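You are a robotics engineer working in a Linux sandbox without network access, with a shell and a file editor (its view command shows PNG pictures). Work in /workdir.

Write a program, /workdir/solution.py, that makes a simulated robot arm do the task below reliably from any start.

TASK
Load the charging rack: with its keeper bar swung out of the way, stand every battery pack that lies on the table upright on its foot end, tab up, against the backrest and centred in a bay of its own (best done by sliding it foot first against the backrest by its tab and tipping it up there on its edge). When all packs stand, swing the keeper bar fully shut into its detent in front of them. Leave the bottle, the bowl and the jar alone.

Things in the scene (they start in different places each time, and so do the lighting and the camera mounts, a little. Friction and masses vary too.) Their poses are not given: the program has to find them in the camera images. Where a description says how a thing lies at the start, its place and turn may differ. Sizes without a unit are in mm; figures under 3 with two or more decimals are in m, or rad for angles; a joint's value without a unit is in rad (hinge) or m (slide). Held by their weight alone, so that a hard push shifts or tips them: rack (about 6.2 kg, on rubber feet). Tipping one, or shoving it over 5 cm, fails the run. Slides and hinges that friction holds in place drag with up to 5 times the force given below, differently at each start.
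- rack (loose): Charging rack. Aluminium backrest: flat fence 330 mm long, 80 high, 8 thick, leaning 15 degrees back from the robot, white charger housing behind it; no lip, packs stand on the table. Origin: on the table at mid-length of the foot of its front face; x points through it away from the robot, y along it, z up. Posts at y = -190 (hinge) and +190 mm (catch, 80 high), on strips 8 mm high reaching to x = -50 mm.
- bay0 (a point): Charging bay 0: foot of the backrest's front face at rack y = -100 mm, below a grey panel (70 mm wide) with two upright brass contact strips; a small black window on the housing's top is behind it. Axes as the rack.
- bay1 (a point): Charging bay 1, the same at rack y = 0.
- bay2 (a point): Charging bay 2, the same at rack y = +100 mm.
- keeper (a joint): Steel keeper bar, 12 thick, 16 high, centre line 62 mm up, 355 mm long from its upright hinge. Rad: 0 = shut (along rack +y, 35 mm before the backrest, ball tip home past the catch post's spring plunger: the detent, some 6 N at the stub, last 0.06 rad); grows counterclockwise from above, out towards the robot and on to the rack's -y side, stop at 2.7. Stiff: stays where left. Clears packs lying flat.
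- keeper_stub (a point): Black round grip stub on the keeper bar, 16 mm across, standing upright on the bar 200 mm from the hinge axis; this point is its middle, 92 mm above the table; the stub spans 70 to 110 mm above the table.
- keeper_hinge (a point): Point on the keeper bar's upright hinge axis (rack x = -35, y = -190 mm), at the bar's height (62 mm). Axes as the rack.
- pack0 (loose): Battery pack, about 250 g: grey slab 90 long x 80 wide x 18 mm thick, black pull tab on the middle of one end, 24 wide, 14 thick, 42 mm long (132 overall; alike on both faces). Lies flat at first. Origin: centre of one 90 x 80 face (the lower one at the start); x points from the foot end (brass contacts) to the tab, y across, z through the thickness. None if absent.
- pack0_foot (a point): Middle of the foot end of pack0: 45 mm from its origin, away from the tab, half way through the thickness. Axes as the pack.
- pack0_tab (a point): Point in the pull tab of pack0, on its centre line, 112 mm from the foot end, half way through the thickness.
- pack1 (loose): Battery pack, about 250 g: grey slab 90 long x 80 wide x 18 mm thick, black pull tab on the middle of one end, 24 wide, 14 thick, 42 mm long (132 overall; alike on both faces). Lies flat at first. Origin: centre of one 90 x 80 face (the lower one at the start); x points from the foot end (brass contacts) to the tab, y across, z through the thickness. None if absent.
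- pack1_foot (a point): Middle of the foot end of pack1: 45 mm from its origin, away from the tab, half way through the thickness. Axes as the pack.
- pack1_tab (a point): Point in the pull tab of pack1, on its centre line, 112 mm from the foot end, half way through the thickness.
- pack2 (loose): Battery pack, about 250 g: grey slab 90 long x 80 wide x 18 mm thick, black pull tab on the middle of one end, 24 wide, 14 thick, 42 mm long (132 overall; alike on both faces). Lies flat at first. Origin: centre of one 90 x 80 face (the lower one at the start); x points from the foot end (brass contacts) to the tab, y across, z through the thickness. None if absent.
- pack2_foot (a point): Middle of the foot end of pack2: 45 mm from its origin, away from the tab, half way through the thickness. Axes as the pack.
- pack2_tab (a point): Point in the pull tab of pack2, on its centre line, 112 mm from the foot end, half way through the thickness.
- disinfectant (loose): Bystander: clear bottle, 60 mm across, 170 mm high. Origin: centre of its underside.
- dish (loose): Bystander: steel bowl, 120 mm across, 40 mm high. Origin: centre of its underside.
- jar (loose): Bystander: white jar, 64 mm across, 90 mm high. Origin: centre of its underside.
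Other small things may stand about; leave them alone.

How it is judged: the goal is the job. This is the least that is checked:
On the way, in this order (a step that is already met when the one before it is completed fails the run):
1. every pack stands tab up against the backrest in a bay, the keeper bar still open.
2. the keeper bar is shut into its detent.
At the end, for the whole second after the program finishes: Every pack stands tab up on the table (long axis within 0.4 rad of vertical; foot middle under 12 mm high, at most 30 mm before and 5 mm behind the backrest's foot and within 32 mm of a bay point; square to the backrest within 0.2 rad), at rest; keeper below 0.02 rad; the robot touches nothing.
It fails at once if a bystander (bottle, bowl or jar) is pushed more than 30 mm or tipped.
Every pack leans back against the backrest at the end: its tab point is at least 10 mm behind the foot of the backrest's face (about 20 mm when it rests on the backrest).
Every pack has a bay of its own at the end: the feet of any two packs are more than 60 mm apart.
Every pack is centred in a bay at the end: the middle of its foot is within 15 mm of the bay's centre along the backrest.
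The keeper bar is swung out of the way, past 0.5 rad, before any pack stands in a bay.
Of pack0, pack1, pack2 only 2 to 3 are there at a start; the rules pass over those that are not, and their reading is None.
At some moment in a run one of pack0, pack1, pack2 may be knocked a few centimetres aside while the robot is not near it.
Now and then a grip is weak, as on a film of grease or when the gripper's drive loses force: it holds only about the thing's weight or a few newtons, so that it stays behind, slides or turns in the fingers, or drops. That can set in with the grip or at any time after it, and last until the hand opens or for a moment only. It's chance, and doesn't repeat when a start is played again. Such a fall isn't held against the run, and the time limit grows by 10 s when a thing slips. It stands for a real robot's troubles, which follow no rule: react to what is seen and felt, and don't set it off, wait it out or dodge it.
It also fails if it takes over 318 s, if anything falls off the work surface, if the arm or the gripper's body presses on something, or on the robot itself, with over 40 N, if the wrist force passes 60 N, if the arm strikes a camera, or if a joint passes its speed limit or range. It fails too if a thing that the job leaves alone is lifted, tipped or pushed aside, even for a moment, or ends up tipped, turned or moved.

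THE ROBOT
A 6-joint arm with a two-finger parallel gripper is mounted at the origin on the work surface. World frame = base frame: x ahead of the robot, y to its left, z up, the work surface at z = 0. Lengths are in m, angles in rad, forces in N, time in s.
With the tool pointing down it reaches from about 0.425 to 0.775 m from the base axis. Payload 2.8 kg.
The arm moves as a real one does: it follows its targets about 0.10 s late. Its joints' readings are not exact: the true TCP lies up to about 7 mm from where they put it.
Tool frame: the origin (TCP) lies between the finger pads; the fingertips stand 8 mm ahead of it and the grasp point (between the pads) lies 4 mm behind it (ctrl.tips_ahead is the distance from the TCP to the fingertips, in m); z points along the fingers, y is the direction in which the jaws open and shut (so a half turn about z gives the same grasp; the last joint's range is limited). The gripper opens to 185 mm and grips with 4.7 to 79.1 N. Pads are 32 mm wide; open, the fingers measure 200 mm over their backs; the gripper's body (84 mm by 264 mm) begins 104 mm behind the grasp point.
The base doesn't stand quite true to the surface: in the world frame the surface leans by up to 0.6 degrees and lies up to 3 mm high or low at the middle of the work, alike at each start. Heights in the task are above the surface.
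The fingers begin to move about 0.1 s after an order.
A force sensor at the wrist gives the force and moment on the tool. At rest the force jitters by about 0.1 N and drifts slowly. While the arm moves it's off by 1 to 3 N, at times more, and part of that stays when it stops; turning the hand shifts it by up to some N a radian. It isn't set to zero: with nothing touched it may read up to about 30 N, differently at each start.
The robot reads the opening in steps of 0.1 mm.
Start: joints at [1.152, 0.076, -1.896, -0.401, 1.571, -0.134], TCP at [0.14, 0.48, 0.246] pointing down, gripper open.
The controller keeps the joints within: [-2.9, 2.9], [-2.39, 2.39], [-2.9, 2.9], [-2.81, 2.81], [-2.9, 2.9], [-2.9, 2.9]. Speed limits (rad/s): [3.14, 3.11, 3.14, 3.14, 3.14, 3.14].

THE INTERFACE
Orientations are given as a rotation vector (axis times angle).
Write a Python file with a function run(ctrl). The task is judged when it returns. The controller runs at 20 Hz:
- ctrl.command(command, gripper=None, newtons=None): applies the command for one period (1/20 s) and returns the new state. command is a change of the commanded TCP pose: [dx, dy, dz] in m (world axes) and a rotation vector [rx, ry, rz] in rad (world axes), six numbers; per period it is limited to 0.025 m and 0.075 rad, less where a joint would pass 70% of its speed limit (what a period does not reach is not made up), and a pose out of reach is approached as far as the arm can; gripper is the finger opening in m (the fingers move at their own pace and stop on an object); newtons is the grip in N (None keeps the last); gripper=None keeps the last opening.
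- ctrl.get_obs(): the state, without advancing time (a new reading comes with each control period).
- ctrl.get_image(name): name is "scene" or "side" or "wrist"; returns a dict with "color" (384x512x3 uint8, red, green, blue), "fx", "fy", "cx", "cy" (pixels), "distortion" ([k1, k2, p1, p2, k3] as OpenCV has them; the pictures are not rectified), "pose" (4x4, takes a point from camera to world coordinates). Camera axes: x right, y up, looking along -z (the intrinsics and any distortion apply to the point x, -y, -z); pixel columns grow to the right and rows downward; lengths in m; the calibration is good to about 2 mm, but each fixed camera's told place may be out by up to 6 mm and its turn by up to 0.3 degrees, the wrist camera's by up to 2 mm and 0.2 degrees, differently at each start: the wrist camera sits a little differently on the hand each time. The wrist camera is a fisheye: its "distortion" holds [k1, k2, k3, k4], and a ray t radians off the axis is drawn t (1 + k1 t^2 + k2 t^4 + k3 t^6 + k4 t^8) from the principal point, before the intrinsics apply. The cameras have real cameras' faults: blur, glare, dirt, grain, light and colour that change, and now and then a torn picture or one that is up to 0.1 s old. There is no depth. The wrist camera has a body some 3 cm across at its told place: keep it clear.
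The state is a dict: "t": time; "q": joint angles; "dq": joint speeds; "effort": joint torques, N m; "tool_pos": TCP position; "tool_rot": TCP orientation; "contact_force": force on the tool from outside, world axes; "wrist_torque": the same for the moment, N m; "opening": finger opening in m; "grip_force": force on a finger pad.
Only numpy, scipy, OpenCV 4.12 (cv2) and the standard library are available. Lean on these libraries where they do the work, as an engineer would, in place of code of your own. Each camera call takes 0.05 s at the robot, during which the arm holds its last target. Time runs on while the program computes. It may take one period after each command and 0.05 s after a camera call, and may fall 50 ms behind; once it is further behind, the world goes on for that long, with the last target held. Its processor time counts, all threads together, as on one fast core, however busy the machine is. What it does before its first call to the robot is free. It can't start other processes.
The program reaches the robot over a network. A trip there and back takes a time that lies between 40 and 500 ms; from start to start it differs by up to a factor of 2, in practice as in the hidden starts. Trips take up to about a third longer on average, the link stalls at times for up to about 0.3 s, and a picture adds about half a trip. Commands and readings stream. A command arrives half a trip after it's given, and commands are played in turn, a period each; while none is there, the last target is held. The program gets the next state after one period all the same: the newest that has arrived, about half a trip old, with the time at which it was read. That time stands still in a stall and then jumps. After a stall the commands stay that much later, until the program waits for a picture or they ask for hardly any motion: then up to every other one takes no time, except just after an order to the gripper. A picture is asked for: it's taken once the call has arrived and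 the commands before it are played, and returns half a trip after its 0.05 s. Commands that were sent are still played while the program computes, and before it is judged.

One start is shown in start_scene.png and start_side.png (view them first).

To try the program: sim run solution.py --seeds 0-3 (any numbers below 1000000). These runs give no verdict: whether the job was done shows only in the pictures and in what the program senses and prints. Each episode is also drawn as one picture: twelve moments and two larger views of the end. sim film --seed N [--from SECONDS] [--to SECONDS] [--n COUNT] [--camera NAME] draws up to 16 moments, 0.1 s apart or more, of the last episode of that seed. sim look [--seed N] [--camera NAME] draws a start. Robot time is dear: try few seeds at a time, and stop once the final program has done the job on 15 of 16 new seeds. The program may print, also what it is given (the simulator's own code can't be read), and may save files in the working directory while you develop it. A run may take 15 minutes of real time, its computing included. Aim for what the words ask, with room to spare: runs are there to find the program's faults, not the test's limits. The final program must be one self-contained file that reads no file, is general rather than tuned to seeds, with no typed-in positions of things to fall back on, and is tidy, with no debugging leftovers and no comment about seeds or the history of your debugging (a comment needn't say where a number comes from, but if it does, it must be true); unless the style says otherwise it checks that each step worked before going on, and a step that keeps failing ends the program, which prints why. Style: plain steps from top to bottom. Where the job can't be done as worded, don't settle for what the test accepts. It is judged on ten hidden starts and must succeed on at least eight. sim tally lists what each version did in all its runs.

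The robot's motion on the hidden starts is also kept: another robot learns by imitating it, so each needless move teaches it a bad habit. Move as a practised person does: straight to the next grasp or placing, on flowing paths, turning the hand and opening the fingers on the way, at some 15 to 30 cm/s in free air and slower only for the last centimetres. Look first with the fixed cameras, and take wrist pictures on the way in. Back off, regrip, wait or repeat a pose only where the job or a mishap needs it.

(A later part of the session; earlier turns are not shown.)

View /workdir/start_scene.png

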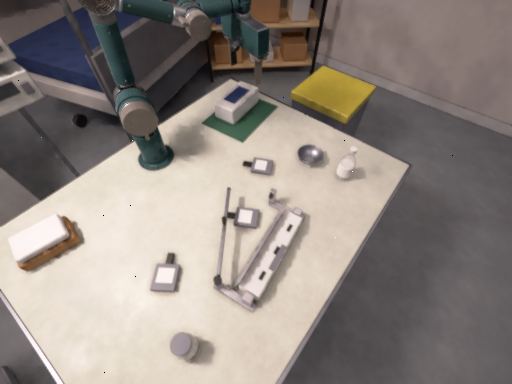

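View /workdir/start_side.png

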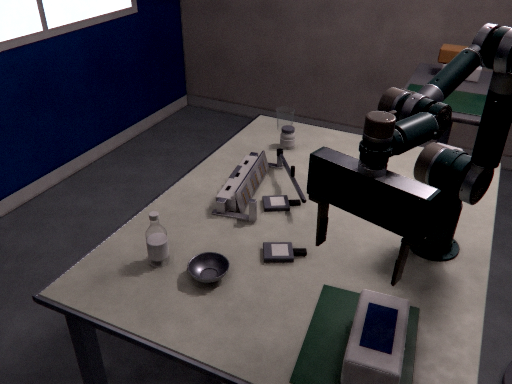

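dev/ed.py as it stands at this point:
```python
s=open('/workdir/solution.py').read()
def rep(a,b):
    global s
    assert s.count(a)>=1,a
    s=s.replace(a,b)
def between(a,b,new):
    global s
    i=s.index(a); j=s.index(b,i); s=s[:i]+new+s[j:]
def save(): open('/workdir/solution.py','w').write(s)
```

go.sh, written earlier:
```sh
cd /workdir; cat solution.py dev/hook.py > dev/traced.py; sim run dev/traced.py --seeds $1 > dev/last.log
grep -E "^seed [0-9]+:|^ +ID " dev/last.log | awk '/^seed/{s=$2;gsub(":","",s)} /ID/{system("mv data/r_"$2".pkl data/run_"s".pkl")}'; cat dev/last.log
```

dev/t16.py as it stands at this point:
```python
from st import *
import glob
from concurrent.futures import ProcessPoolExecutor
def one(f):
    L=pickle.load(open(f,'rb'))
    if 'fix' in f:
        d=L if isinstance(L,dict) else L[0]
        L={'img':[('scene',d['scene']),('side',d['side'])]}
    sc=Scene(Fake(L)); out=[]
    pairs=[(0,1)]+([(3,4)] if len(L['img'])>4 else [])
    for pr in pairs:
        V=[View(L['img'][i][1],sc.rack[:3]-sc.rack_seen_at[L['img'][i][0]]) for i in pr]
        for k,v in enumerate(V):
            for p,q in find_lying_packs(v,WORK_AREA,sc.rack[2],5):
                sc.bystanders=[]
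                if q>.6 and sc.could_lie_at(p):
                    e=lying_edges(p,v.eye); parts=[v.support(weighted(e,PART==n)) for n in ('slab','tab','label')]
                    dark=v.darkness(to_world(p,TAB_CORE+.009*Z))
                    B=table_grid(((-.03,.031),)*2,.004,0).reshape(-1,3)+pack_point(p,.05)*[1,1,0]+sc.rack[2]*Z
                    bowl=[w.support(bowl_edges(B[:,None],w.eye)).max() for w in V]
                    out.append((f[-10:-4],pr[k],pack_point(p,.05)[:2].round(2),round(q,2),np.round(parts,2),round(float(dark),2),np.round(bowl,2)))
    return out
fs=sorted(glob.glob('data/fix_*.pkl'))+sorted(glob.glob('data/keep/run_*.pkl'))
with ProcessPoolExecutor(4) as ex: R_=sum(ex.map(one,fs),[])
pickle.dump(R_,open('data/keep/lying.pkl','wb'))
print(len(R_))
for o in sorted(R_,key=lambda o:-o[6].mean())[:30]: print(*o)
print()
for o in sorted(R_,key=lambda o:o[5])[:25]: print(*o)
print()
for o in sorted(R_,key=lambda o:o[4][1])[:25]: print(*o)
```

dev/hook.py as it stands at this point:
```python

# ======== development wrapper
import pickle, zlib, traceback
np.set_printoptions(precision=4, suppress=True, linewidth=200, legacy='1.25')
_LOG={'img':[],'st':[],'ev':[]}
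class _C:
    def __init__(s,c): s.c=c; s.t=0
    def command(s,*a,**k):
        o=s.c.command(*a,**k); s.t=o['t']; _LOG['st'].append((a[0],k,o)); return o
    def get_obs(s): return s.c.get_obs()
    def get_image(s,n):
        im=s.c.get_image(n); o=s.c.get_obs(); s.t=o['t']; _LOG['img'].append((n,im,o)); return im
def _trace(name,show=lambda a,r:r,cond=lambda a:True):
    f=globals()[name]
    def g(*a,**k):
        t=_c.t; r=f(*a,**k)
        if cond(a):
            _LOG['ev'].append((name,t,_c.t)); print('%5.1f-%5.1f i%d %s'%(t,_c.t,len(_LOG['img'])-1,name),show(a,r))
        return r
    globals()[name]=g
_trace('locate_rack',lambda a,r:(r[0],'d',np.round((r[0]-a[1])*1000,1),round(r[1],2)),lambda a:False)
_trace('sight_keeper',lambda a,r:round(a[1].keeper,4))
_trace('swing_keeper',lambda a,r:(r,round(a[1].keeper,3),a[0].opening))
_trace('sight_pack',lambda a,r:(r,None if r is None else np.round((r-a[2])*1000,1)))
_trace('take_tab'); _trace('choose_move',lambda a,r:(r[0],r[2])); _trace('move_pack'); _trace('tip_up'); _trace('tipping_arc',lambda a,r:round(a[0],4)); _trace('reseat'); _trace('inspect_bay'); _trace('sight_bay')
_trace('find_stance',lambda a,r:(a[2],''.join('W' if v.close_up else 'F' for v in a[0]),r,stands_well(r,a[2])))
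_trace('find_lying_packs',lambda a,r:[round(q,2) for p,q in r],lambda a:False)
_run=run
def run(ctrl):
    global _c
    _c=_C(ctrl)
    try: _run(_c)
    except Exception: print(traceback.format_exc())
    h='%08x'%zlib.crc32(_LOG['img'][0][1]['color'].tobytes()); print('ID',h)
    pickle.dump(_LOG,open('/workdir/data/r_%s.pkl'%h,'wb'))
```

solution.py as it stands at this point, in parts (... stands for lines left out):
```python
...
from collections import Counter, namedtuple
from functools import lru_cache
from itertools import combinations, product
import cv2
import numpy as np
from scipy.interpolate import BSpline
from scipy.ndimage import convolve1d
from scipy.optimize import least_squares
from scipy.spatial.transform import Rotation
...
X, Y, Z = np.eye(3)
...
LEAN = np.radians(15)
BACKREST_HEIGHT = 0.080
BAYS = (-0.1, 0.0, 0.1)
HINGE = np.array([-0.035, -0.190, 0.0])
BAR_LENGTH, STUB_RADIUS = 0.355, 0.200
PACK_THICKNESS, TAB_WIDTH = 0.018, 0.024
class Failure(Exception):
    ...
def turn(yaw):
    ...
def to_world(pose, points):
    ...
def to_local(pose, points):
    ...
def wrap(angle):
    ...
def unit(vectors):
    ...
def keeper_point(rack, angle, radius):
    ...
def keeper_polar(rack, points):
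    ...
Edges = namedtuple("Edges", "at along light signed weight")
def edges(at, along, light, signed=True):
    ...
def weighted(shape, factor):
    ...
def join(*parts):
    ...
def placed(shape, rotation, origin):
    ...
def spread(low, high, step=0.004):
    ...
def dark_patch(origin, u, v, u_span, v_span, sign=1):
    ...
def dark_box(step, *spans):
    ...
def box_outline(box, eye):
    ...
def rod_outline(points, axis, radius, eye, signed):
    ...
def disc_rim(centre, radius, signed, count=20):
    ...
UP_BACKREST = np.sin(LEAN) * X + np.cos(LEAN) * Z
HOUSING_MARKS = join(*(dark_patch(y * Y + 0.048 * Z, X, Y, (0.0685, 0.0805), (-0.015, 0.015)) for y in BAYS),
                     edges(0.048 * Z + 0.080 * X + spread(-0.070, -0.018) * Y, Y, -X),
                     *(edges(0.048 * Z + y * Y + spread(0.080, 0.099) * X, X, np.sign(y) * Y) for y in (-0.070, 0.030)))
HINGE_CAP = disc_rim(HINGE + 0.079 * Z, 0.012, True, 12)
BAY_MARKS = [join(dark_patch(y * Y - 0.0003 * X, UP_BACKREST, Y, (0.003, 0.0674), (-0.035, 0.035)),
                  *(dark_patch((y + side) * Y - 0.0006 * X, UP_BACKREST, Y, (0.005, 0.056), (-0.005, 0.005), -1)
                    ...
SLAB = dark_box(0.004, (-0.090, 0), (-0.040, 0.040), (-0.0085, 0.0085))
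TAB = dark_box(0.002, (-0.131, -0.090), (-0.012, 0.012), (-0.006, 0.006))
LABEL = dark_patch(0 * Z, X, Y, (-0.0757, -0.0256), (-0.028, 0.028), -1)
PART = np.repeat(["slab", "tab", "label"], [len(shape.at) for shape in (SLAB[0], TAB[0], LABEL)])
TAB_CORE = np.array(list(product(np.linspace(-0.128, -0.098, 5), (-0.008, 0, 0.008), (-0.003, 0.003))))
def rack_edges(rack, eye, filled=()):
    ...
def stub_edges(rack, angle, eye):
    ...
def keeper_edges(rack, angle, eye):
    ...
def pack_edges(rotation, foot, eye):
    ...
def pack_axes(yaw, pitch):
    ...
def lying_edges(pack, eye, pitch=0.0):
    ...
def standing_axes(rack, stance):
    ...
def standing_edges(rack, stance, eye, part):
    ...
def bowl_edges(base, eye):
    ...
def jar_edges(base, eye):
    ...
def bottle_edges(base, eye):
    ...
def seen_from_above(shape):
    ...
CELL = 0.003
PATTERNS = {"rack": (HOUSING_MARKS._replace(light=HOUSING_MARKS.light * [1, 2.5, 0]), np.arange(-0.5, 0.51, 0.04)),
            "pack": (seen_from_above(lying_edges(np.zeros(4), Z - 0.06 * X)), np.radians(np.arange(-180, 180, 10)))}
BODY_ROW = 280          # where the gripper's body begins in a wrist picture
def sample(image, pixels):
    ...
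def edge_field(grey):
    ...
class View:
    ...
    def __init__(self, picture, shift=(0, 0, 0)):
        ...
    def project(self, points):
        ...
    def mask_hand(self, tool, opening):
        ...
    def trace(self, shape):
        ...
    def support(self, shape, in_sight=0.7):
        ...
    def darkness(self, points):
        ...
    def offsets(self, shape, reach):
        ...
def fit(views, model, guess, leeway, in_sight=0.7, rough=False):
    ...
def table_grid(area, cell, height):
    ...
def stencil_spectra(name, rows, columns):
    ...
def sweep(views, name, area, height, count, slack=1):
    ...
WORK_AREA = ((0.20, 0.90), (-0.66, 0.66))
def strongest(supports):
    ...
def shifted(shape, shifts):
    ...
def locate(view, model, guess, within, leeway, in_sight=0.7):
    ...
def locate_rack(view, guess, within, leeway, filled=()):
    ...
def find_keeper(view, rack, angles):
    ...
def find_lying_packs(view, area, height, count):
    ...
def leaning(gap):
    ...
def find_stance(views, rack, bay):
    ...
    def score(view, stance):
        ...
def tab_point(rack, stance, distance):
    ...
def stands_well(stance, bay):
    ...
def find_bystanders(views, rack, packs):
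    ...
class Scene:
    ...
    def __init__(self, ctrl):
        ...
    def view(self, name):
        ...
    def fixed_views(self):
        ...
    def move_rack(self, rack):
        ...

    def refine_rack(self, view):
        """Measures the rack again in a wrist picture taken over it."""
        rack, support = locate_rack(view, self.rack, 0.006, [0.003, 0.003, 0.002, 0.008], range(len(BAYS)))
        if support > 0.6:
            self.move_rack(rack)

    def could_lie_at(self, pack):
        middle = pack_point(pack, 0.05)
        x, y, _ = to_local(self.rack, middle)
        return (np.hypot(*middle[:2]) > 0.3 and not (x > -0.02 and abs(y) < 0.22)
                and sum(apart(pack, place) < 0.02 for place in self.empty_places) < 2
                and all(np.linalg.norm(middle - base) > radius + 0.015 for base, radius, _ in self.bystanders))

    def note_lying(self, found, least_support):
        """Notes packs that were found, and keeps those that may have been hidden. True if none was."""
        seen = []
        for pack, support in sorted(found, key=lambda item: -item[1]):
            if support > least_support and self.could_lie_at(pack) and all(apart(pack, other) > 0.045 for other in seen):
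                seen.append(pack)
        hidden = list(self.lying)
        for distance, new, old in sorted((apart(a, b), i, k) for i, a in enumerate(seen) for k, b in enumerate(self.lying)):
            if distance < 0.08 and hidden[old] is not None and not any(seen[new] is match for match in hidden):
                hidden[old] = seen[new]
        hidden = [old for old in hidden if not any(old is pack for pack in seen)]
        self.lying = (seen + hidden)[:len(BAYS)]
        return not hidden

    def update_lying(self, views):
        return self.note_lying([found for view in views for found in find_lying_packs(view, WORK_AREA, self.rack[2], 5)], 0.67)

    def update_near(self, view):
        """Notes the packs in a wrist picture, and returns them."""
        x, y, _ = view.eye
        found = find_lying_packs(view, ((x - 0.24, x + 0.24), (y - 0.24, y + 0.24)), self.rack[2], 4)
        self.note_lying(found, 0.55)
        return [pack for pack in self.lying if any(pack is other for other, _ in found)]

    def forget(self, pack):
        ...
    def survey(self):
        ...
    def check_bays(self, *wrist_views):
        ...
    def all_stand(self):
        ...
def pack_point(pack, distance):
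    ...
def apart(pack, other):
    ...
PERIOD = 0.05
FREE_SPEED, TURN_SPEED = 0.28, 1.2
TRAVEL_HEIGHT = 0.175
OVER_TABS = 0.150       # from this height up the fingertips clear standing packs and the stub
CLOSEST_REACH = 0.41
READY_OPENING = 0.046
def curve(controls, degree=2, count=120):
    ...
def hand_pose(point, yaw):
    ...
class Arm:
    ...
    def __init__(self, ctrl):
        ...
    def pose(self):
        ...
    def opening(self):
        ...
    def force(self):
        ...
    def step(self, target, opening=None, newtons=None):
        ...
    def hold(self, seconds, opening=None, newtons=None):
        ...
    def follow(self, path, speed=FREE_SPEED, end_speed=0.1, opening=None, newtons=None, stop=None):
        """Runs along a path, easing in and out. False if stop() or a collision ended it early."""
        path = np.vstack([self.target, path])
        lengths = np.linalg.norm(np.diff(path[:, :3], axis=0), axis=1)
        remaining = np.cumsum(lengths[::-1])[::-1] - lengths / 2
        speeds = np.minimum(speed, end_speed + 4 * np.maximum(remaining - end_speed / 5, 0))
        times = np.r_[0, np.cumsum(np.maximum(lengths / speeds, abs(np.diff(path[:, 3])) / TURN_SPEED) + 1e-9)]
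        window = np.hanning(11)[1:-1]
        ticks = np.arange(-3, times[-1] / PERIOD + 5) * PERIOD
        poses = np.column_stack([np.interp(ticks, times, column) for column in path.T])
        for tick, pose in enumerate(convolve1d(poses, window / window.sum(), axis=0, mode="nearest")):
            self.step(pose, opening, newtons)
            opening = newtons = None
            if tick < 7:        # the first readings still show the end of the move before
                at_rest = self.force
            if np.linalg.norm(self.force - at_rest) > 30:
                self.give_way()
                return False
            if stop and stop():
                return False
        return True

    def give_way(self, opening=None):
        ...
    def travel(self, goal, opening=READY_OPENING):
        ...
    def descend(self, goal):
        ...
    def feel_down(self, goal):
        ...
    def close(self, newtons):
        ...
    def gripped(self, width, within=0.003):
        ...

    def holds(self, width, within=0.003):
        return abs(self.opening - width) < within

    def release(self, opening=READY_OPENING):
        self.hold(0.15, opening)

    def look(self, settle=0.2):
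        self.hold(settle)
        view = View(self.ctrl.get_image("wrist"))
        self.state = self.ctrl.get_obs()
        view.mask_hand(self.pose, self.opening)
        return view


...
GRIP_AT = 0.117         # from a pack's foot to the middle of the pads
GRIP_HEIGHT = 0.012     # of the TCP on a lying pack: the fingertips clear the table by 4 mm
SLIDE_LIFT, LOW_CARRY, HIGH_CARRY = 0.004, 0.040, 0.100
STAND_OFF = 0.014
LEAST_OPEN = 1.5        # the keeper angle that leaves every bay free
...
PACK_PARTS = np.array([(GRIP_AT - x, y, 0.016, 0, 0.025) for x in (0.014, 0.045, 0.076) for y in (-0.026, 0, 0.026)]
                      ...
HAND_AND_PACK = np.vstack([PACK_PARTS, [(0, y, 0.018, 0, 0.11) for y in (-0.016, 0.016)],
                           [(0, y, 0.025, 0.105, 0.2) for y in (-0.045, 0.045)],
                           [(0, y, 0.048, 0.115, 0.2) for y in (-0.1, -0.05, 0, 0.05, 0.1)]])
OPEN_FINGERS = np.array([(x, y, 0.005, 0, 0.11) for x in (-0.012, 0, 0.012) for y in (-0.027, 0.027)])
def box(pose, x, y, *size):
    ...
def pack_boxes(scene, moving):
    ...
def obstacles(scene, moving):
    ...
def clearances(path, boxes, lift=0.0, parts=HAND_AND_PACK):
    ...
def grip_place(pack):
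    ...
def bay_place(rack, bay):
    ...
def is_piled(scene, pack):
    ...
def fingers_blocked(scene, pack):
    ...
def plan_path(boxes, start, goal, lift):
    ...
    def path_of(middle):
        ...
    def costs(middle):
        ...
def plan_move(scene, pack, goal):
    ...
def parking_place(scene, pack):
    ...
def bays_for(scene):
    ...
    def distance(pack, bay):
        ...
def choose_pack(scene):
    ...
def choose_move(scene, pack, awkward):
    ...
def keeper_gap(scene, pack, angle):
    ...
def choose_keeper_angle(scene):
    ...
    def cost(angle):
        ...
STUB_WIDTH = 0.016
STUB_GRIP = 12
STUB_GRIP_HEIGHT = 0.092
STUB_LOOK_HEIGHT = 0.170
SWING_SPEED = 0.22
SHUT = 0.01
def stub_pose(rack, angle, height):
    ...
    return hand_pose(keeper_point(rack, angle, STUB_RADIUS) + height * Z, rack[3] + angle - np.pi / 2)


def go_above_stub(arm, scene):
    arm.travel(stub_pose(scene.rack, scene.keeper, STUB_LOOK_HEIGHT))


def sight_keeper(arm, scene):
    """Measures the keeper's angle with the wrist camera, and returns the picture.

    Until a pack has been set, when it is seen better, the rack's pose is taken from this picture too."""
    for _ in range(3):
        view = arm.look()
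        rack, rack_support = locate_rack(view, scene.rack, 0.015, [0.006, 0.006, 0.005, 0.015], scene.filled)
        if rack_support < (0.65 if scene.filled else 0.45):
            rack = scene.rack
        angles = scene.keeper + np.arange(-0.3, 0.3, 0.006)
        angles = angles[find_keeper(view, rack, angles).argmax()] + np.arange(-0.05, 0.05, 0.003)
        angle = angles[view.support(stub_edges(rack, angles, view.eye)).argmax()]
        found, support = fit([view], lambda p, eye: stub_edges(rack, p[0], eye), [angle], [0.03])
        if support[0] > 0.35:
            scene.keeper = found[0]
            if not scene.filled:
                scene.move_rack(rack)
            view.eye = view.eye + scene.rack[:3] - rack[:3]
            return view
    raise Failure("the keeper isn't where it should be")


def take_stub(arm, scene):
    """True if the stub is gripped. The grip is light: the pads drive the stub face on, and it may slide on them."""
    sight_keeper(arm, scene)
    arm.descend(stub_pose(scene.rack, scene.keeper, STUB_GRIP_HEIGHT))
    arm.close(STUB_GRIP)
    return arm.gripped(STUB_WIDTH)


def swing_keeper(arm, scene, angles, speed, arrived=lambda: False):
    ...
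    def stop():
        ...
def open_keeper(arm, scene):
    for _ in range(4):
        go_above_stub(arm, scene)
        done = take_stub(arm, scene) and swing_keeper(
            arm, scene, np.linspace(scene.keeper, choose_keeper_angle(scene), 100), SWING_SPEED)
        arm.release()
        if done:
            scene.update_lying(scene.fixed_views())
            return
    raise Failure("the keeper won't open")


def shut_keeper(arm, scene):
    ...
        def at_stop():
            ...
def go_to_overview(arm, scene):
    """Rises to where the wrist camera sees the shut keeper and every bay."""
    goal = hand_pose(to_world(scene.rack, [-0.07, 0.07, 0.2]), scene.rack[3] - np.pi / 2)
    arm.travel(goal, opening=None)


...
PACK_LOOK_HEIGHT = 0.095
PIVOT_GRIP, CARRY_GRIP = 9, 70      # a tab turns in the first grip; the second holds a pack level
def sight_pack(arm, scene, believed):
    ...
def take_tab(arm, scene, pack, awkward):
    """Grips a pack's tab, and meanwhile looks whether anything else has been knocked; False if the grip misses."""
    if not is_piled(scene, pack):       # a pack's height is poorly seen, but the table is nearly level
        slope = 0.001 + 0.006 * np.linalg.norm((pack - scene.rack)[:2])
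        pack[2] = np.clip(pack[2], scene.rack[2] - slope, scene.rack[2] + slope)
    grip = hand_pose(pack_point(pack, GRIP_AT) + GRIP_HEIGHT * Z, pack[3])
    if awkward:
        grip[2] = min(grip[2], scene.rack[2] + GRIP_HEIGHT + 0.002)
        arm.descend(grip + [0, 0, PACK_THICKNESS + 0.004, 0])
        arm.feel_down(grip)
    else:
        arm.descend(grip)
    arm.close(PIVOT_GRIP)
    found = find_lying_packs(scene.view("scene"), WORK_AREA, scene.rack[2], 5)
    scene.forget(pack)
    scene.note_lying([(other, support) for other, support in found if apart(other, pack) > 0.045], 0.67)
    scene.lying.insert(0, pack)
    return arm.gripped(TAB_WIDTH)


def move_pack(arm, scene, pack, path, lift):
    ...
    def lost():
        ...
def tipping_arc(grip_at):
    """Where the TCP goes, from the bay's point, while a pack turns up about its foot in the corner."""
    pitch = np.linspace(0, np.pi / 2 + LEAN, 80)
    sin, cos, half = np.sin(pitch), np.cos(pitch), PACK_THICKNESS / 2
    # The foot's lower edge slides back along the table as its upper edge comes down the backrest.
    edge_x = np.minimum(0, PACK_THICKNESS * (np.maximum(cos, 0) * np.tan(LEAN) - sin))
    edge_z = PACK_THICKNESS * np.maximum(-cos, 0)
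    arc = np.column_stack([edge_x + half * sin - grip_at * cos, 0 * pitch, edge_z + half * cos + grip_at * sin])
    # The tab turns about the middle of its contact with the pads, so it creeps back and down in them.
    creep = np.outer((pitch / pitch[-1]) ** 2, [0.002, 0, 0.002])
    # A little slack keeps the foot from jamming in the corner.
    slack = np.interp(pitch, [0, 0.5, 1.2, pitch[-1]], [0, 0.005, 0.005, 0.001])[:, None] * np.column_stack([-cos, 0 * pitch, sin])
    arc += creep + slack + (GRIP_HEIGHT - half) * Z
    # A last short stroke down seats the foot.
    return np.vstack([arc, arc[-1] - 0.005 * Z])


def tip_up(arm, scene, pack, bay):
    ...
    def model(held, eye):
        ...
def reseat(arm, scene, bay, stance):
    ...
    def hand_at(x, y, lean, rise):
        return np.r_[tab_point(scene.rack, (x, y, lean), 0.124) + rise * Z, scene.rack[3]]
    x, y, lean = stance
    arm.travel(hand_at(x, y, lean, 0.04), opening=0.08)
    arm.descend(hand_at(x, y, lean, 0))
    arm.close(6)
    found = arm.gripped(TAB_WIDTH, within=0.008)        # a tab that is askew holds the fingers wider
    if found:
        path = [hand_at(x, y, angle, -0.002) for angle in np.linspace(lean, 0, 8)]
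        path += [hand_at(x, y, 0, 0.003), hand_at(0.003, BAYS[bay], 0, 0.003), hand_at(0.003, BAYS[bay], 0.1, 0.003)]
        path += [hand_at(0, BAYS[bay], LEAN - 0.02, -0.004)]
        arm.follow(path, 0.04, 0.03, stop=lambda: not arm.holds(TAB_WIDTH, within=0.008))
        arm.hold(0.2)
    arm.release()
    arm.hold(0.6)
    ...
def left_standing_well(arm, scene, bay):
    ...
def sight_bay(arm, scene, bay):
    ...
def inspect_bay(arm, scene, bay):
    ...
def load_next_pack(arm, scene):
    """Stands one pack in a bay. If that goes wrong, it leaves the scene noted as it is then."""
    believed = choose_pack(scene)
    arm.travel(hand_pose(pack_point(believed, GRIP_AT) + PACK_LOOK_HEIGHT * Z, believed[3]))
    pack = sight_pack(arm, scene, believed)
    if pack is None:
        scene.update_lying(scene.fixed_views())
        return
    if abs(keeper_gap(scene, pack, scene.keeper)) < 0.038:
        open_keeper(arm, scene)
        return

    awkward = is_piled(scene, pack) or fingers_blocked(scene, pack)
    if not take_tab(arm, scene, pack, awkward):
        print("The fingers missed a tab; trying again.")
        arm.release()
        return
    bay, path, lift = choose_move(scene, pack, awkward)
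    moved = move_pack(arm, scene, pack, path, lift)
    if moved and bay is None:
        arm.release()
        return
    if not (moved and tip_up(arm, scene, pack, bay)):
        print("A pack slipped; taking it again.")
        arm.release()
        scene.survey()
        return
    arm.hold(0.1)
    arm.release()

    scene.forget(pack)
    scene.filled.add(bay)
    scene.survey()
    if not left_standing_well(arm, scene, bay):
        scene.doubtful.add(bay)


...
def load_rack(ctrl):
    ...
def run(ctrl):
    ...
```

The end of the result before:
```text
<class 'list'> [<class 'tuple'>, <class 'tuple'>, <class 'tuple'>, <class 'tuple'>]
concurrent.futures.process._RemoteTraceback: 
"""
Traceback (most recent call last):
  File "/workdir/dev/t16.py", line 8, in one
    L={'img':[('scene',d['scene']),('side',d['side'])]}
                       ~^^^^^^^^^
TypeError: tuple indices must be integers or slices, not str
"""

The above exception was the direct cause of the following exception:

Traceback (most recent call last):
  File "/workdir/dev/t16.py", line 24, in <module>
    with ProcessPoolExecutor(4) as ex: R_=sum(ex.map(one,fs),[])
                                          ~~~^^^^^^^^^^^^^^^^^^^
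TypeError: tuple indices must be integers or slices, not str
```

```bash
cd /workdir && python3 - <<'E'
s=open('dev/t16.py').read()
s=s.replace("""        d=L if isinstance(L,dict) else L[0]
        L={'img':[('scene',d['scene']),('side',d['side'])]}""","""        L={'img':list(L[:2])}""")
open('dev/t16.py','w').write(s)
import pickle;d=pickle.load(open('data/fix_0.pkl','rb'));print([x[0] for x in d])
E
python3 dev/t16.py
```

```text
['scene', 'side', 'scene', 'side']
240
fix_20 1 [0.37 0.41] 0.95 [0.88 0.96 0.98] 0.93 [0.87 0.79]
run_31 1 [0.38 0.4 ] 0.95 [0.93 0.93 0.98] 0.69 [0.85 0.8 ]
fix_26 1 [0.47 0.36] 0.96 [0.93 0.97 0.98] 0.83 [0.87 0.77]
fix_27 1 [0.41 0.4 ] 0.93 [0.85 0.95 0.98] 0.74 [0.87 0.76]
fix_10 0 [0.38 0.32] 0.91 [0.89 0.95 0.89] 0.47 [0.86 0.76]
fix_22 1 [0.49 0.36] 0.95 [0.9  0.96 0.98] 0.86 [0.86 0.76]
run_31 0 [0.38 0.39] 0.93 [0.91 0.94 0.94] 0.74 [0.85 0.77]
run_36 0 [0.47 0.52] 0.68 [0.72 0.57 0.75] 0.45 [0.96 0.66]
fix_22 0 [0.49 0.36] 0.91 [0.83 0.93 0.95] 0.51 [0.86 0.75]
fix_26 0 [0.47 0.36] 0.93 [0.88 0.96 0.93] 0.76 [0.86 0.74]
fix_15 0 [0.44 0.42] 0.94 [0.92 0.95 0.94] 0.74 [0.87 0.72]
run_32 4 [0.44 0.41] 0.96 [0.92 0.98 0.98] 0.89 [0.83 0.76]
fix_19 1 [0.53 0.33] 0.95 [0.91 0.95 0.98] 0.74 [0.87 0.71]
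run_30 1 [0.38 0.42] 0.92 [0.85 0.92 0.97] 0.43 [0.82 0.76]
run_30 4 [0.38 0.42] 0.92 [0.85 0.92 0.97] 0.51 [0.83 0.75]
run_35 0 [0.44 0.23] 0.93 [0.9  0.95 0.93] 0.71 [0.86 0.72]
run_36 3 [0.47 0.52] 0.69 [0.69 0.65 0.74] 0.47 [0.93 0.65]
fix_12 1 [0.52 0.21] 0.83 [0.63 0.94 0.87] 0.79 [0.81 0.76]
/fix_3 1 [0.45 0.34] 0.94 [0.88 0.96 0.98] 0.85 [0.82 0.75]
run_32 0 [0.55 0.49] 0.62 [0.37 0.68 0.76] 0.39 [0.71 0.86]
fix_13 1 [0.54 0.32] 0.95 [0.9  0.97 0.98] 0.72 [0.77 0.78]
fix_19 0 [0.53 0.32] 0.94 [0.89 0.95 0.96] 0.61 [0.88 0.67]
fix_10 1 [0.38 0.32] 0.96 [0.9  0.97 0.98] 0.9 [0.86 0.69]
fix_24 1 [0.47 0.25] 0.95 [0.89 0.97 0.98] 0.82 [0.83 0.72]
fix_28 1 [0.5  0.33] 0.93 [0.85 0.95 0.97] 0.47 [0.86 0.69]
run_37 4 [0.53 0.25] 0.96 [0.9  0.98 0.98] 0.78 [0.83 0.72]
fix_17 0 [0.51 0.43] 0.64 [0.38 0.69 0.79] 0.48 [0.66 0.88]
fix_21 0 [0.51 0.26] 0.94 [0.9  0.96 0.95] 0.55 [0.85 0.69]
fix_21 1 [0.51 0.26] 0.94 [0.89 0.95 0.96] 0.86 [0.85 0.69]
run_32 1 [0.44 0.41] 0.97 [0.92 0.98 0.98] 0.84 [0.83 0.71]

fix_28 1 [ 0.54 -0.1 ] 0.66 [0.57 0.53 0.82] 0.09 [0.75 0.31]
/fix_0 0 [0.56 0.45] 0.67 [0.26 0.75 0.89] 0.11 [0.47 0.83]
fix_16 1 [0.6  0.03] 0.67 [0.72 0.38 0.89] 0.11 [0.77 0.46]
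run_37 3 [0.58 0.49] 0.69 [0.38 0.73 0.89] 0.14 [0.66 0.72]
run_40 3 [0.47 0.24] 0.92 [0.86 0.93 0.95] 0.14 [0.81 0.66]
run_33 3 [0.44 0.22] 0.92 [0.83 0.94 0.96] 0.21 [0.85 0.69]
run_37 0 [0.58 0.49] 0.69 [0.38 0.74 0.89] 0.21 [0.67 0.69]
run_40 0 [0.47 0.24] 0.92 [0.87 0.93 0.95] 0.23 [0.81 0.68]
run_39 1 [0.53 0.33] 0.6 [0.38 0.74 0.64] 0.25 [0.7  0.64]
fix_11 0 [ 0.37 -0.4 ] 0.88 [0.71 0.91 0.97] 0.27 [0.81 0.32]
run_39 4 [0.53 0.33] 0.62 [0.4  0.78 0.63] 0.27 [0.69 0.63]
/fix_9 0 [0.44 0.31] 0.87 [0.79 0.92 0.89] 0.28 [0.82 0.7 ]
run_35 0 [ 0.39 -0.41] 0.91 [0.8  0.93 0.98] 0.29 [0.8  0.25]
run_35 3 [ 0.39 -0.41] 0.85 [0.68 0.93 0.9 ] 0.29 [0.72 0.19]
fix_10 0 [0.6  0.03] 0.73 [0.74 0.94 0.51] 0.32 [0.69 0.49]
run_35 0 [ 0.5  -0.06] 0.67 [0.55 0.46 0.97] 0.34 [0.82 0.29]
fix_17 0 [0.44 0.29] 0.92 [0.89 0.94 0.92] 0.35 [0.85 0.47]
run_40 3 [ 0.57 -0.04] 0.92 [0.85 0.93 0.97] 0.35 [0.82 0.35]
fix_16 0 [ 0.37 -0.31] 0.95 [0.91 0.95 0.98] 0.37 [0.73 0.11]
fix_18 0 [ 0.42 -0.37] 0.9 [0.77 0.94 0.95] 0.37 [0.79 0.22]
/fix_2 0 [0.52 0.03] 0.81 [0.74 0.72 0.95] 0.37 [0.71 0.6 ]
fix_22 1 [ 0.55 -0.06] 0.64 [0.57 0.57 0.74] 0.37 [0.72 0.65]
/fix_0 0 [ 0.54 -0.  ] 0.77 [0.64 0.91 0.73] 0.38 [0.6  0.38]
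run_40 0 [ 0.57 -0.04] 0.94 [0.87 0.95 0.97] 0.38 [0.81 0.33]
run_32 0 [0.55 0.49] 0.62 [0.37 0.68 0.76] 0.39 [0.71 0.86]

fix_29 1 [ 0.58 -0.26] 0.6 [0.55 0.36 0.88] 0.67 [0.79 0.23]
fix_16 1 [0.6  0.03] 0.67 [0.72 0.38 0.89] 0.11 [0.77 0.46]
run_35 0 [ 0.5  -0.06] 0.67 [0.55 0.46 0.97] 0.34 [0.82 0.29]
/fix_1 1 [ 0.5  -0.11] 0.63 [0.64 0.48 0.77] 0.95 [0.77 0.5 ]
/fix_4 1 [ 0.51 -0.08] 0.73 [0.76 0.52 0.94] 0.9 [0.65 0.28]
fix_28 1 [ 0.54 -0.1 ] 0.66 [0.57 0.53 0.82] 0.09 [0.75 0.31]
fix_20 1 [ 0.58 -0.11] 0.63 [0.57 0.54 0.75] 0.49 [0.7  0.47]
fix_21 0 [0.49 0.51] 0.64 [0.67 0.56 0.7 ] 0.43 [0.88 0.54]
fix_22 1 [ 0.55 -0.06] 0.64 [0.57 0.57 0.74] 0.37 [0.72 0.65]
run_36 0 [0.47 0.52] 0.68 [0.72 0.57 0.75] 0.45 [0.96 0.66]
fix_29 1 [ 0.55 -0.11] 0.8 [0.89 0.61 0.94] 0.65 [0.71 0.28]
/fix_9 0 [0.55 0.48] 0.64 [0.37 0.63 0.84] 0.4 [0.56 0.86]
run_36 3 [0.47 0.52] 0.69 [0.69 0.65 0.74] 0.47 [0.93 0.65]
run_32 0 [0.55 0.49] 0.62 [0.37 0.68 0.76] 0.39 [0.71 0.86]
run_38 3 [ 0.41 -0.32] 0.6 [0.41 0.68 0.67] 0.64 [0.49 0.24]
fix_17 0 [0.51 0.43] 0.64 [0.38 0.69 0.79] 0.48 [0.66 0.88]
/fix_5 0 [0.5 0.5] 0.65 [0.35 0.69 0.85] 0.58 [0.57 0.81]
run_41 3 [0.5  0.52] 0.67 [0.6  0.7  0.69] 0.46 [0.82 0.61]
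run_30 4 [0.56 0.09] 0.86 [0.94 0.71 0.96] 0.66 [0.79 0.6 ]
/fix_2 0 [0.52 0.03] 0.81 [0.74 0.72 0.95] 0.37 [0.71 0.6 ]
run_30 1 [0.55 0.09] 0.87 [0.95 0.72 0.96] 0.59 [0.74 0.66]
run_41 0 [0.5  0.52] 0.66 [0.55 0.72 0.69] 0.49 [0.83 0.65]
fix_20 0 [ 0.58 -0.04] 0.6 [0.54 0.73 0.52] 0.61 [0.4  0.73]
run_37 3 [0.58 0.49] 0.69 [0.38 0.73 0.89] 0.14 [0.66 0.72]
fix_13 0 [0.55 0.45] 0.63 [0.26 0.74 0.81] 0.44 [0.54 0.48]
```

```bash
cd /workdir && python3 - <<'E'
import pickle,numpy as np
from collections import defaultdict
R=pickle.load(open('data/keep/lying.pkl','rb')); D=defaultdict(list)
for f,i,p,q,parts,d,b in R:
    for c in D[f]:
        if np.linalg.norm(c[0]-p)<.04: c[1].append((i,float(q))); break
    else: D[f].append([p,[(i,float(q))]])
for f,cs in D.items():
    n=sum(max(q for i,q in c[1])>=.82 for c in cs)
    w=[c for c in cs if max(q for i,q in c[1])<.82]
    if w or n<2: print(f,n,w)
E
```

```text
/fix_0 2 [[array([0.56, 0.45]), [(0, 0.67)]]]
fix_13 3 [[array([0.55, 0.45]), [(0, 0.63)]], [array([0.51, 0.5 ]), [(1, 0.61)]]]
fix_17 3 [[array([0.51, 0.43]), [(0, 0.64)]]]
fix_20 3 [[array([ 0.58, -0.04]), [(0, 0.6)]]]
fix_21 2 [[array([0.49, 0.51]), [(0, 0.64)]]]
fix_26 2 [[array([0.52, 0.01]), [(0, 0.81)]]]
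/fix_5 3 [[array([0.5, 0.5]), [(0, 0.65)]]]
/fix_9 3 [[array([0.55, 0.48]), [(0, 0.64)]]]
run_32 3 [[array([0.55, 0.49]), [(0, 0.62)]]]
run_36 2 [[array([0.47, 0.52]), [(0, 0.68), (3, 0.69)]]]
run_37 2 [[array([0.58, 0.49]), [(0, 0.69), (3, 0.69)]]]
run_41 2 [[array([0.5 , 0.52]), [(0, 0.66), (3, 0.67)]]]
```

```bash
cd /workdir && python3 - <<'E'
import sys; sys.path.insert(0,'dev')
from ed import rep,between,save
between("    def could_lie_at(","        hidden = list(self.lying)",'''    def believable(self, pack, margin):
        """Whether to believe in a lying pack that has this margin of support. Off to the sides a new one
        needs more, as the bowl looks much like a pack."""
        middle = pack_point(pack, 0.05)
        x, y, _ = to_local(self.rack, middle)
        expected = abs(y) < 0.26 or any(apart(pack, other) < 0.08 for other in self.lying)
        return (margin > (0 if expected else 0.1) and np.hypot(*middle[:2]) > 0.3 and not (x > -0.02 and abs(y) < 0.22)
                and sum(apart(pack, place) < 0.04 for place in self.empty_places) < 2
                and all(np.linalg.norm(middle - base) > radius + 0.015 for base, radius, _ in self.bystanders))

    def note_lying(self, found, least_support=0.66):
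        """Notes packs that were found, and keeps those that may have been hidden. True if none was."""
        seen = []
        for pack, support in sorted(found, key=lambda item: -item[1]):
            if self.believable(pack, support - least_support) and all(apart(pack, other) > 0.045 for other in seen):
                seen.append(pack)
''')
rep("self.rack[2], 5)], 0.67)","self.rack[2], 5)])")
rep("self.note_lying(found, 0.55)","self.note_lying(found, least_support=0.56)")
rep('''    scene.forget(pack)
    scene.note_lying([(other, support) for other, support in found if apart(other, pack) > 0.045], 0.67)''','''    scene.forget(pack)
    scene.note_lying([(other, support) for other, support in found if apart(other, pack) > 0.045])''')
rep("self.force - at_rest) > 30","self.force - at_rest) > 36")
rep('''    def look(self''','''    def let_go_gently(self):
        """Unloads the arm before the fingers open, or it would spring back and flick what it held."""
        self.hold(0.25)
        self.give_way()
        self.hold(0.1)
        self.release()

    def look(self''')
rep('''    # A last short stroke down seats the foot.
    return np.vstack([arc, arc[-1] - 0.005 * Z])''','''    # A last short stroke forward and down seats the foot.
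    return np.vstack([arc, arc[-1] + [0.002, 0, -0.004]])''')
rep('''    arm.hold(0.1)
    arm.release()

    scene.forget(pack)''','''    arm.let_go_gently()

    scene.forget(pack)''')
rep('''        arm.hold(0.2)
    arm.release()
    arm.hold(0.6)''','''    arm.let_go_gently()
    arm.hold(0.6)''')
rep('''            scene.keeper = found[0]
''','''            if scene.keeper > SHUT or found[0] > 0.03:      # the stop, once felt, is surer than a picture
                scene.keeper = max(found[0], 0)
''')
rep("[-0.07, 0.07, 0.2]","[-0.05, 0.07, 0.245]")
rep('''    sight_keeper(arm, scene)
    arm.descend(stub_pose(scene.rack, scene.keeper, STUB_GRIP_HEIGHT))''','''    sight_keeper(arm, scene)
    arm.descend(stub_pose(scene.rack, max(scene.keeper, 0), STUB_GRIP_HEIGHT))''')
rep("scene.keeper = max(found[0], 0)","scene.keeper = found[0]")
rep("np.linspace(scene.keeper, choose_keeper_angle(scene), 100)","np.linspace(max(scene.keeper, 0), choose_keeper_angle(scene), 100)")
save()
E
sed -i "s/_trace('sight_keeper',lambda a,r:round(a\[1\].keeper,4))/_trace('sight_keeper',lambda a,r:round(a[1].keeper,4)); _trace('fit',lambda a,r:('stub',r),lambda a:len(a[2])==1 and a[2][0]<.1)/" dev/hook.py
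bash dev/go.sh 36-38,41-44 | grep -vE "tipping_arc|take_tab True|move_pack True"
```

```text
seed 36: ran (43.39 s, 3.12 s of it while the program computed)
  peaks (forces smoothed over 0.04 s; joint_speed as a share of its limit): {'wrist_N': 24.38, 'joint_speed': 0.49}
  printed:
      4.6-  5.1 i2 sight_keeper 0.3931
      6.8-  8.8 i2 swing_keeper (True, 1.88, 0.015616)
     11.8- 12.3 i5 sight_pack (array([ 0.6663,  0.0155, -0.0067,  0.19  ]), array([-0.7,  1.8, -1.9, -2.1]))
     14.1- 14.1 i6 choose_move (1, 0.004)
     15.1- 18.2 i7 tip_up True
     19.4- 19.4 i9 find_stance (1, 'W', array([ 0.   , -0.001,  0.288]), True)
     21.8- 22.4 i10 sight_pack (array([ 0.4874, -0.2531, -0.0047, -0.7799]), array([-0.8,  1.5,  1.6, -6. ]))
     24.2- 24.2 i11 choose_move (0, 0.004)
     25.8- 29.0 i12 tip_up True
     30.2- 30.2 i14 find_stance (0, 'W', array([ 0.   , -0.101,  0.288]), True)
     32.8- 32.8 i16 find_stance (0, 'FF', array([ 0.   , -0.099,  0.256]), True)
     32.8- 32.8 i16 find_stance (1, 'FF', array([0.   , 0.001, 0.256]), True)
     32.8- 33.6 i17 sight_keeper 1.8728
     35.4- 38.6 i17 swing_keeper (False, -0.008, 0.015872)
     40.9- 40.9 i18 fit ('stub', (array([0.0189]), array([0.4741])))
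     40.3- 40.9 i18 sight_keeper -0.0083
     41.4- 41.4 i20 find_stance (0, 'WFF', array([-0.004 , -0.097 ,  0.3078]), True)
     41.4- 41.4 i20 find_stance (1, 'WFF', array([0.   , 0.001, 0.256]), True)
    Done: 2 packs stand in the rack and the keeper is shut.
    ID 4a336ec6
seed 37: ran (41.48 s, 2.72 s of it while the program computed)
  peaks (forces smoothed over 0.04 s; joint_speed as a share of its limit): {'wrist_N': 24.36, 'joint_speed': 0.52}
  printed:
      4.2-  4.7 i2 sight_keeper 0.2002
      6.3-  8.1 i2 swing_keeper (True, 1.5, 0.015616)
     10.7- 11.1 i5 sight_pack (array([ 0.607 , -0.0276, -0.0072, -0.7124]), array([  0.6,  -2.3,  -0.5, -10.6]))
     12.9- 12.9 i6 choose_move (0, 0.004)
     14.3- 17.5 i7 tip_up True
     18.8- 18.8 i10 find_stance (0, 'W', array([ 0.   , -0.103,  0.288]), True)
     21.1- 21.6 i11 sight_pack (array([ 0.5619,  0.2837, -0.0072,  0.7707]), array([  3.4,  -6.2,   0.9, -14. ]))
     23.3- 23.3 i12 choose_move (2, 0.004)
     24.8- 27.9 i13 tip_up True
     29.0- 29.0 i15 find_stance (2, 'W', array([0.   , 0.093, 0.288]), True)
     31.7- 31.7 i17 find_stance (0, 'FF', array([ 0.   , -0.103,  0.272]), True)
     31.7- 31.7 i17 find_stance (2, 'FF', array([0.   , 0.097, 0.288]), True)
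     31.7- 32.4 i18 sight_keeper 1.4749
     34.1- 37.2 i18 swing_keeper (False, -0.013, 0.015743999999999998)
     39.3- 39.3 i19 fit ('stub', (array([-0.0107]), array([0.9067])))
     38.9- 39.3 i19 sight_keeper -0.013
     39.8- 39.8 i21 find_stance (0, 'WFF', array([-0.004 , -0.099 ,  0.3078]), True)
     39.8- 39.8 i21 find_stance (2, 'WFF', array([-0.006 ,  0.099 ,  0.3304]), True)
    Done: 2 packs stand in the rack and the keeper is shut.
    ID 797e9f4d
seed 38: ran (42.98 s, 3.1 s of it while the program computed)
  peaks (forces smoothed over 0.04 s; joint_speed as a share of its limit): {'wrist_N': 23.92, 'joint_speed': 0.51}
  printed:
      4.0-  4.4 i2 sight_keeper 0.3483
      6.1-  8.3 i2 swing_keeper (True, 2.16, 0.015616)
     11.8- 12.2 i5 sight_pack (array([ 0.5588,  0.0795, -0.0056,  0.2289]), array([-1.3, -0.3, -1.1,  0.6]))
     13.9- 13.9 i6 choose_move (2, 0.004)
     15.0- 18.1 i7 tip_up True
     19.1- 19.1 i9 find_stance (2, 'W', array([0.   , 0.101, 0.288]), True)
     21.8- 22.2 i10 sight_pack (array([ 0.4342, -0.3517,  0.004 , -0.8049]), array([-0.9,  7.9,  8.3, 17.7]))
     23.9- 23.9 i11 choose_move (0, 0.004)
     25.7- 28.9 i12 tip_up True
     29.9- 29.9 i14 find_stance (0, 'W', array([ 0.   , -0.099,  0.288]), True)
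     32.3- 32.3 i16 find_stance (0, 'FF', array([ 0.   , -0.099,  0.272]), True)
     32.3- 32.3 i16 find_stance (2, 'FF', array([0.   , 0.099, 0.272]), True)
     32.3- 33.1 i17 sight_keeper 2.1444
     34.8- 38.4 i17 swing_keeper (False, -0.015, 0.015872)
     40.5- 40.5 i18 fit ('stub', (array([-0.0096]), array([0.8534])))
     40.1- 40.5 i18 sight_keeper -0.0152
     40.9- 40.9 i20 find_stance (0, 'WFF', array([-0.006 , -0.097 ,  0.3304]), True)
     40.9- 40.9 i20 find_stance (2, 'WFF', array([0.   , 0.097, 0.288]), True)
    Done: 2 packs stand in the rack and the keeper is shut.
    ID 4e2fd1d6
seed 41: ran (45.72 s, 2.63 s of it while the program computed)
  peaks (forces smoothed over 0.04 s; joint_speed as a share of its limit): {'wrist_N': 24.36, 'joint_speed': 0.49}
  printed:
      4.6-  5.2 i2 sight_keeper 0.8661
      7.0-  8.9 i2 swing_keeper (True, 2.28, 0.015743999999999998)
     11.9- 12.4 i5 sight_pack (array([ 0.6018, -0.0708, -0.0055,  0.0836]), array([-0.3,  1.8, -4. , -5.1]))
     14.3- 14.3 i6 choose_move (1, 0.004)
     15.5- 18.7 i7 tip_up True
     19.9- 19.9 i9 find_stance (1, 'W', array([ 0.   , -0.001,  0.288]), True)
     22.8- 23.3 i10 sight_pack (array([ 0.4741, -0.4489, -0.0045, -0.4696]), array([ 0.7,  4.8, -3.8, -8.6]))
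     25.2- 25.2 i11 choose_move (0, 0.004)
     27.6- 31.0 i12 tip_up True
     32.3- 32.3 i14 find_stance (0, 'W', array([ 0.   , -0.101,  0.272]), True)
     34.9- 34.9 i16 find_stance (0, 'FF', array([ 0.   , -0.101,  0.256]), True)
     34.9- 34.9 i16 find_stance (1, 'FF', array([ 0.   , -0.001,  0.272]), True)
     34.9- 35.7 i17 sight_keeper 2.2652
     37.5- 41.1 i17 swing_keeper (False, -0.007, 0.015872)
     43.3- 43.3 i18 fit ('stub', (array([0.0136]), array([0.5988])))
     42.8- 43.3 i18 sight_keeper -0.007
     43.9- 43.9 i20 find_stance (0, 'WFF', array([-0.004 , -0.099 ,  0.3078]), True)
     43.9- 43.9 i20 find_stance (1, 'WFF', array([ 0.   , -0.001,  0.256]), True)
    Done: 2 packs stand in the rack and the keeper is shut.
    ID 1e442bdd
seed 42: ran (54.58 s, 2.85 s of it while the program computed)
  peaks (forces smoothed over 0.04 s; joint_speed as a share of its limit): {'wrist_N': 24.42, 'joint_speed': 0.5}
  printed:
      4.0-  4.4 i2 sight_keeper 0.9291
      6.0-  7.6 i2 swing_keeper (True, 1.94, 0.015616)
     10.9- 11.3 i5 sight_pack (array([ 0.6279,  0.1039, -0.0025,  0.23  ]), array([-1.1,  1.3,  1.9, -7.1]))
     13.0- 13.0 i6 choose_move (1, 0.004)
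     14.1- 17.2 i7 tip_up True
     18.5- 18.5 i10 find_stance (1, 'W', array([ 0.   , -0.003,  0.288]), True)
     21.4- 21.8 i11 sight_pack (array([ 0.5236, -0.242 , -0.0042, -0.5991]), array([  69. ,   11.2,    1.5, 1648.9]))
     24.7- 24.7 i12 choose_move (0, 0.004)
     26.2- 29.3 i13 tip_up True
     30.3- 30.3 i15 find_stance (0, 'W', array([ 0.   , -0.099,  0.272]), True)
     33.0- 33.4 i16 sight_pack (array([ 0.5526,  0.4019, -0.0058,  0.8862]), array([-0.8,  1.5, -0.4,  5.6]))
     35.2- 35.2 i17 choose_move (2, 0.004)
     37.2- 40.3 i18 tip_up True
     41.3- 41.3 i20 find_stance (2, 'W', array([0.   , 0.099, 0.272]), True)
     44.3- 44.3 i22 find_stance (0, 'FF', array([ 0.   , -0.101,  0.272]), True)
     44.3- 44.3 i22 find_stance (1, 'FF', array([ 0.   , -0.007,  0.288]), True)
     44.3- 44.3 i22 find_stance (2, 'FF', array([0.   , 0.099, 0.272]), True)
     44.3- 45.2 i23 sight_keeper 1.9255
     46.8- 50.1 i23 swing_keeper (False, -0.013, 0.015872)
     52.2- 52.2 i24 fit ('stub', (array([-0.0118]), array([0.3842])))
     51.8- 52.2 i24 sight_keeper -0.0126
     52.6- 52.6 i26 find_stance (0, 'WFF', array([-0.004 , -0.097 ,  0.3078]), True)
     52.6- 52.6 i26 find_stance (1, 'WFF', array([ 0.   , -0.005,  0.272]), True)
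     52.6- 52.6 i26 find_stance (2, 'WFF', array([-0.004 ,  0.097 ,  0.3078]), True)
    Done: 3 packs stand in the rack and the keeper is shut.
    ID 2eac31e3
seed 43: ran (54.03 s, 3.25 s of it while the program computed)
  peaks (forces smoothed over 0.04 s; joint_speed as a share of its limit): {'wrist_N': 24.81, 'joint_speed': 0.5}
  printed:
      3.8-  4.2 i2 sight_keeper 0.9373
      5.9-  7.7 i2 swing_keeper (True, 2.24, 0.015743999999999998)
     10.6- 11.0 i5 sight_pack (array([ 0.5777, -0.1493, -0.0054, -0.4065]), array([-0.1,  2.7,  1.9,  2.6]))
     12.7- 12.7 i6 choose_move (1, 0.004)
     14.4- 17.6 i7 tip_up True
     18.6- 18.6 i9 find_stance (1, 'W', array([ 0.   , -0.001,  0.288]), True)
     20.9- 21.5 i10 sight_pack (array([ 0.4668,  0.3537, -0.006 ,  1.1117]), array([-0.8,  1.9, -2.7, -7.3]))
     23.3- 23.3 i11 choose_move (2, 0.004)
     25.1- 28.2 i12 tip_up True
     29.2- 29.2 i14 find_stance (2, 'W', array([0.   , 0.091, 0.288]), True)
     32.2- 32.6 i15 sight_pack (array([ 0.4624, -0.3814, -0.0055, -1.0844]), array([ 30.5,  -7.1,  -0.2, -83.4]))
     34.6- 34.6 i16 choose_move (0, 0.004)
     36.8- 39.9 i17 tip_up True
     41.0- 41.0 i19 find_stance (0, 'W', array([ 0.   , -0.101,  0.288]), True)
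     43.5- 43.5 i21 find_stance (0, 'FF', array([ 0.   , -0.103,  0.272]), True)
     43.5- 43.5 i21 find_stance (1, 'FF', array([ 0.   , -0.003,  0.272]), True)
     43.5- 43.5 i21 find_stance (2, 'FF', array([0.   , 0.099, 0.272]), True)
     43.5- 44.4 i22 sight_keeper 2.2283
     46.1- 49.5 i22 swing_keeper (False, -0.002, 0.015872)
     51.7- 51.7 i23 fit ('stub', (array([-0.0093]), array([0.88])))
     51.2- 51.7 i23 sight_keeper -0.0015
     52.1- 52.1 i25 find_stance (0, 'WFF', array([-0.004 , -0.099 ,  0.3078]), True)
     52.1- 52.1 i25 find_stance (1, 'WFF', array([ 0.   , -0.001,  0.272]), True)
     52.1- 52.1 i25 find_stance (2, 'WFF', array([-0.004 ,  0.097 ,  0.3078]), True)
    Done: 3 packs stand in the rack and the keeper is shut.
    ID c17d34d6
seed 44: ran (71.54 s, 4.84 s of it while the program computed)
  peaks (forces smoothed over 0.04 s; joint_speed as a share of its limit): {'wrist_N': 26.75, 'joint_speed': 0.51}
  printed:
      4.5-  5.0 i2 sight_keeper 0.6406
      6.8-  8.8 i2 swing_keeper (True, 2.26, 0.015743999999999998)
     12.3- 12.8 i5 sight_pack (array([ 0.5225, -0.2573, -0.0047, -1.0213]), array([ 1.1, -0.7, -0.9, -9.3]))
     14.6- 14.6 i6 choose_move (0, 0.004)
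     16.3- 19.4 i7 tip_up True
     20.7- 20.7 i9 find_stance (0, 'W', array([ 0.   , -0.101,  0.288]), True)
     23.6- 24.2 i10 sight_pack (array([ 0.4262,  0.4603, -0.0059,  0.934 ]), array([ 0.7, -1.7, -0.7, -1. ]))
     26.0- 26.0 i11 choose_move (2, 0.004)
     28.2- 31.4 i12 tip_up True
     32.6- 32.6 i14 find_stance (2, 'W', array([0.   , 0.089, 0.288]), True)
     35.7- 35.7 i16 find_stance (0, 'FF', array([ 0.   , -0.099,  0.256]), True)
     35.7- 35.7 i16 find_stance (2, 'FF', array([0.   , 0.107, 0.24 ]), True)
     35.7- 36.6 i17 sight_keeper 2.2439
     38.3- 42.4 i17 swing_keeper (False, -0.016, 0.015743999999999998)
     44.6- 44.6 i18 fit ('stub', (array([-0.0112]), array([0.5498])))
     44.1- 44.6 i18 sight_keeper -0.0163
     45.1- 45.1 i20 find_stance (0, 'WFF', array([-0.004 , -0.071 ,  0.3078]), False)
     45.1- 45.1 i20 find_stance (2, 'WFF', None, False)
     48.3- 48.3 i23 find_stance (0, 'WFF', array([-0.006 , -0.071 ,  0.3304]), False)
     49.6- 49.6 i26 find_stance (0, 'WFF', array([-0.006 , -0.071 ,  0.3304]), False)
     47.3- 49.6 i26 sight_bay [-0.006  -0.071   0.3304]
    The pack in bay 0 stands badly; reseating it.
     49.6- 57.2 i26 reseat True
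     57.5- 57.5 i27 find_stance (0, 'W', array([ 0.   , -0.099,  0.288]), True)
     45.1- 57.5 i27 inspect_bay None
     60.3- 60.3 i30 find_stance (2, 'WFF', array([0.   , 0.099, 0.256]), True)
     59.3- 60.3 i30 sight_bay [0.    0.099 0.256]
     57.5- 60.3 i30 inspect_bay None
     62.9- 62.9 i31 fit ('stub', (array([-0.0101]), array([0.5191])))
     62.3- 62.9 i31 sight_keeper -0.0163
     63.5- 63.5 i33 find_stance (0, 'WFF', array([-0.004 , -0.099 ,  0.3078]), True)
     63.5- 63.5 i33 find_stance (2, 'WFF', None, False)
     66.7- 66.7 i36 find_stance (2, 'WFF', array([0.   , 0.099, 0.256]), True)
     65.6- 66.7 i36 sight_bay [0.    0.099 0.256]
     63.5- 66.7 i36 inspect_bay None
     69.1- 69.1 i37 fit ('stub', (array([-0.0099]), array([0.5509])))
     68.6- 69.1 i37 sight_keeper -0.0163
     69.7- 69.7 i39 find_stance (0, 'WFF', array([-0.004 , -0.099 ,  0.3078]), True)
    Done: 2 packs stand in the rack and the keeper is shut.
    ID 99469335
seed 36 drawn, picture: /workdir/pics/film_71_36.png
seed 37 drawn, picture: /workdir/pics/film_71_37.png
seed 38 drawn, picture: /workdir/pics/film_71_38.png
seed 41 drawn, picture: /workdir/pics/film_71_41.png
seed 42 drawn, picture: /workdir/pics/film_71_42.png
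seed 43 drawn, picture: /workdir/pics/film_71_43.png
seed 44 drawn, picture: /workdir/pics/film_71_44.png
7 run
```

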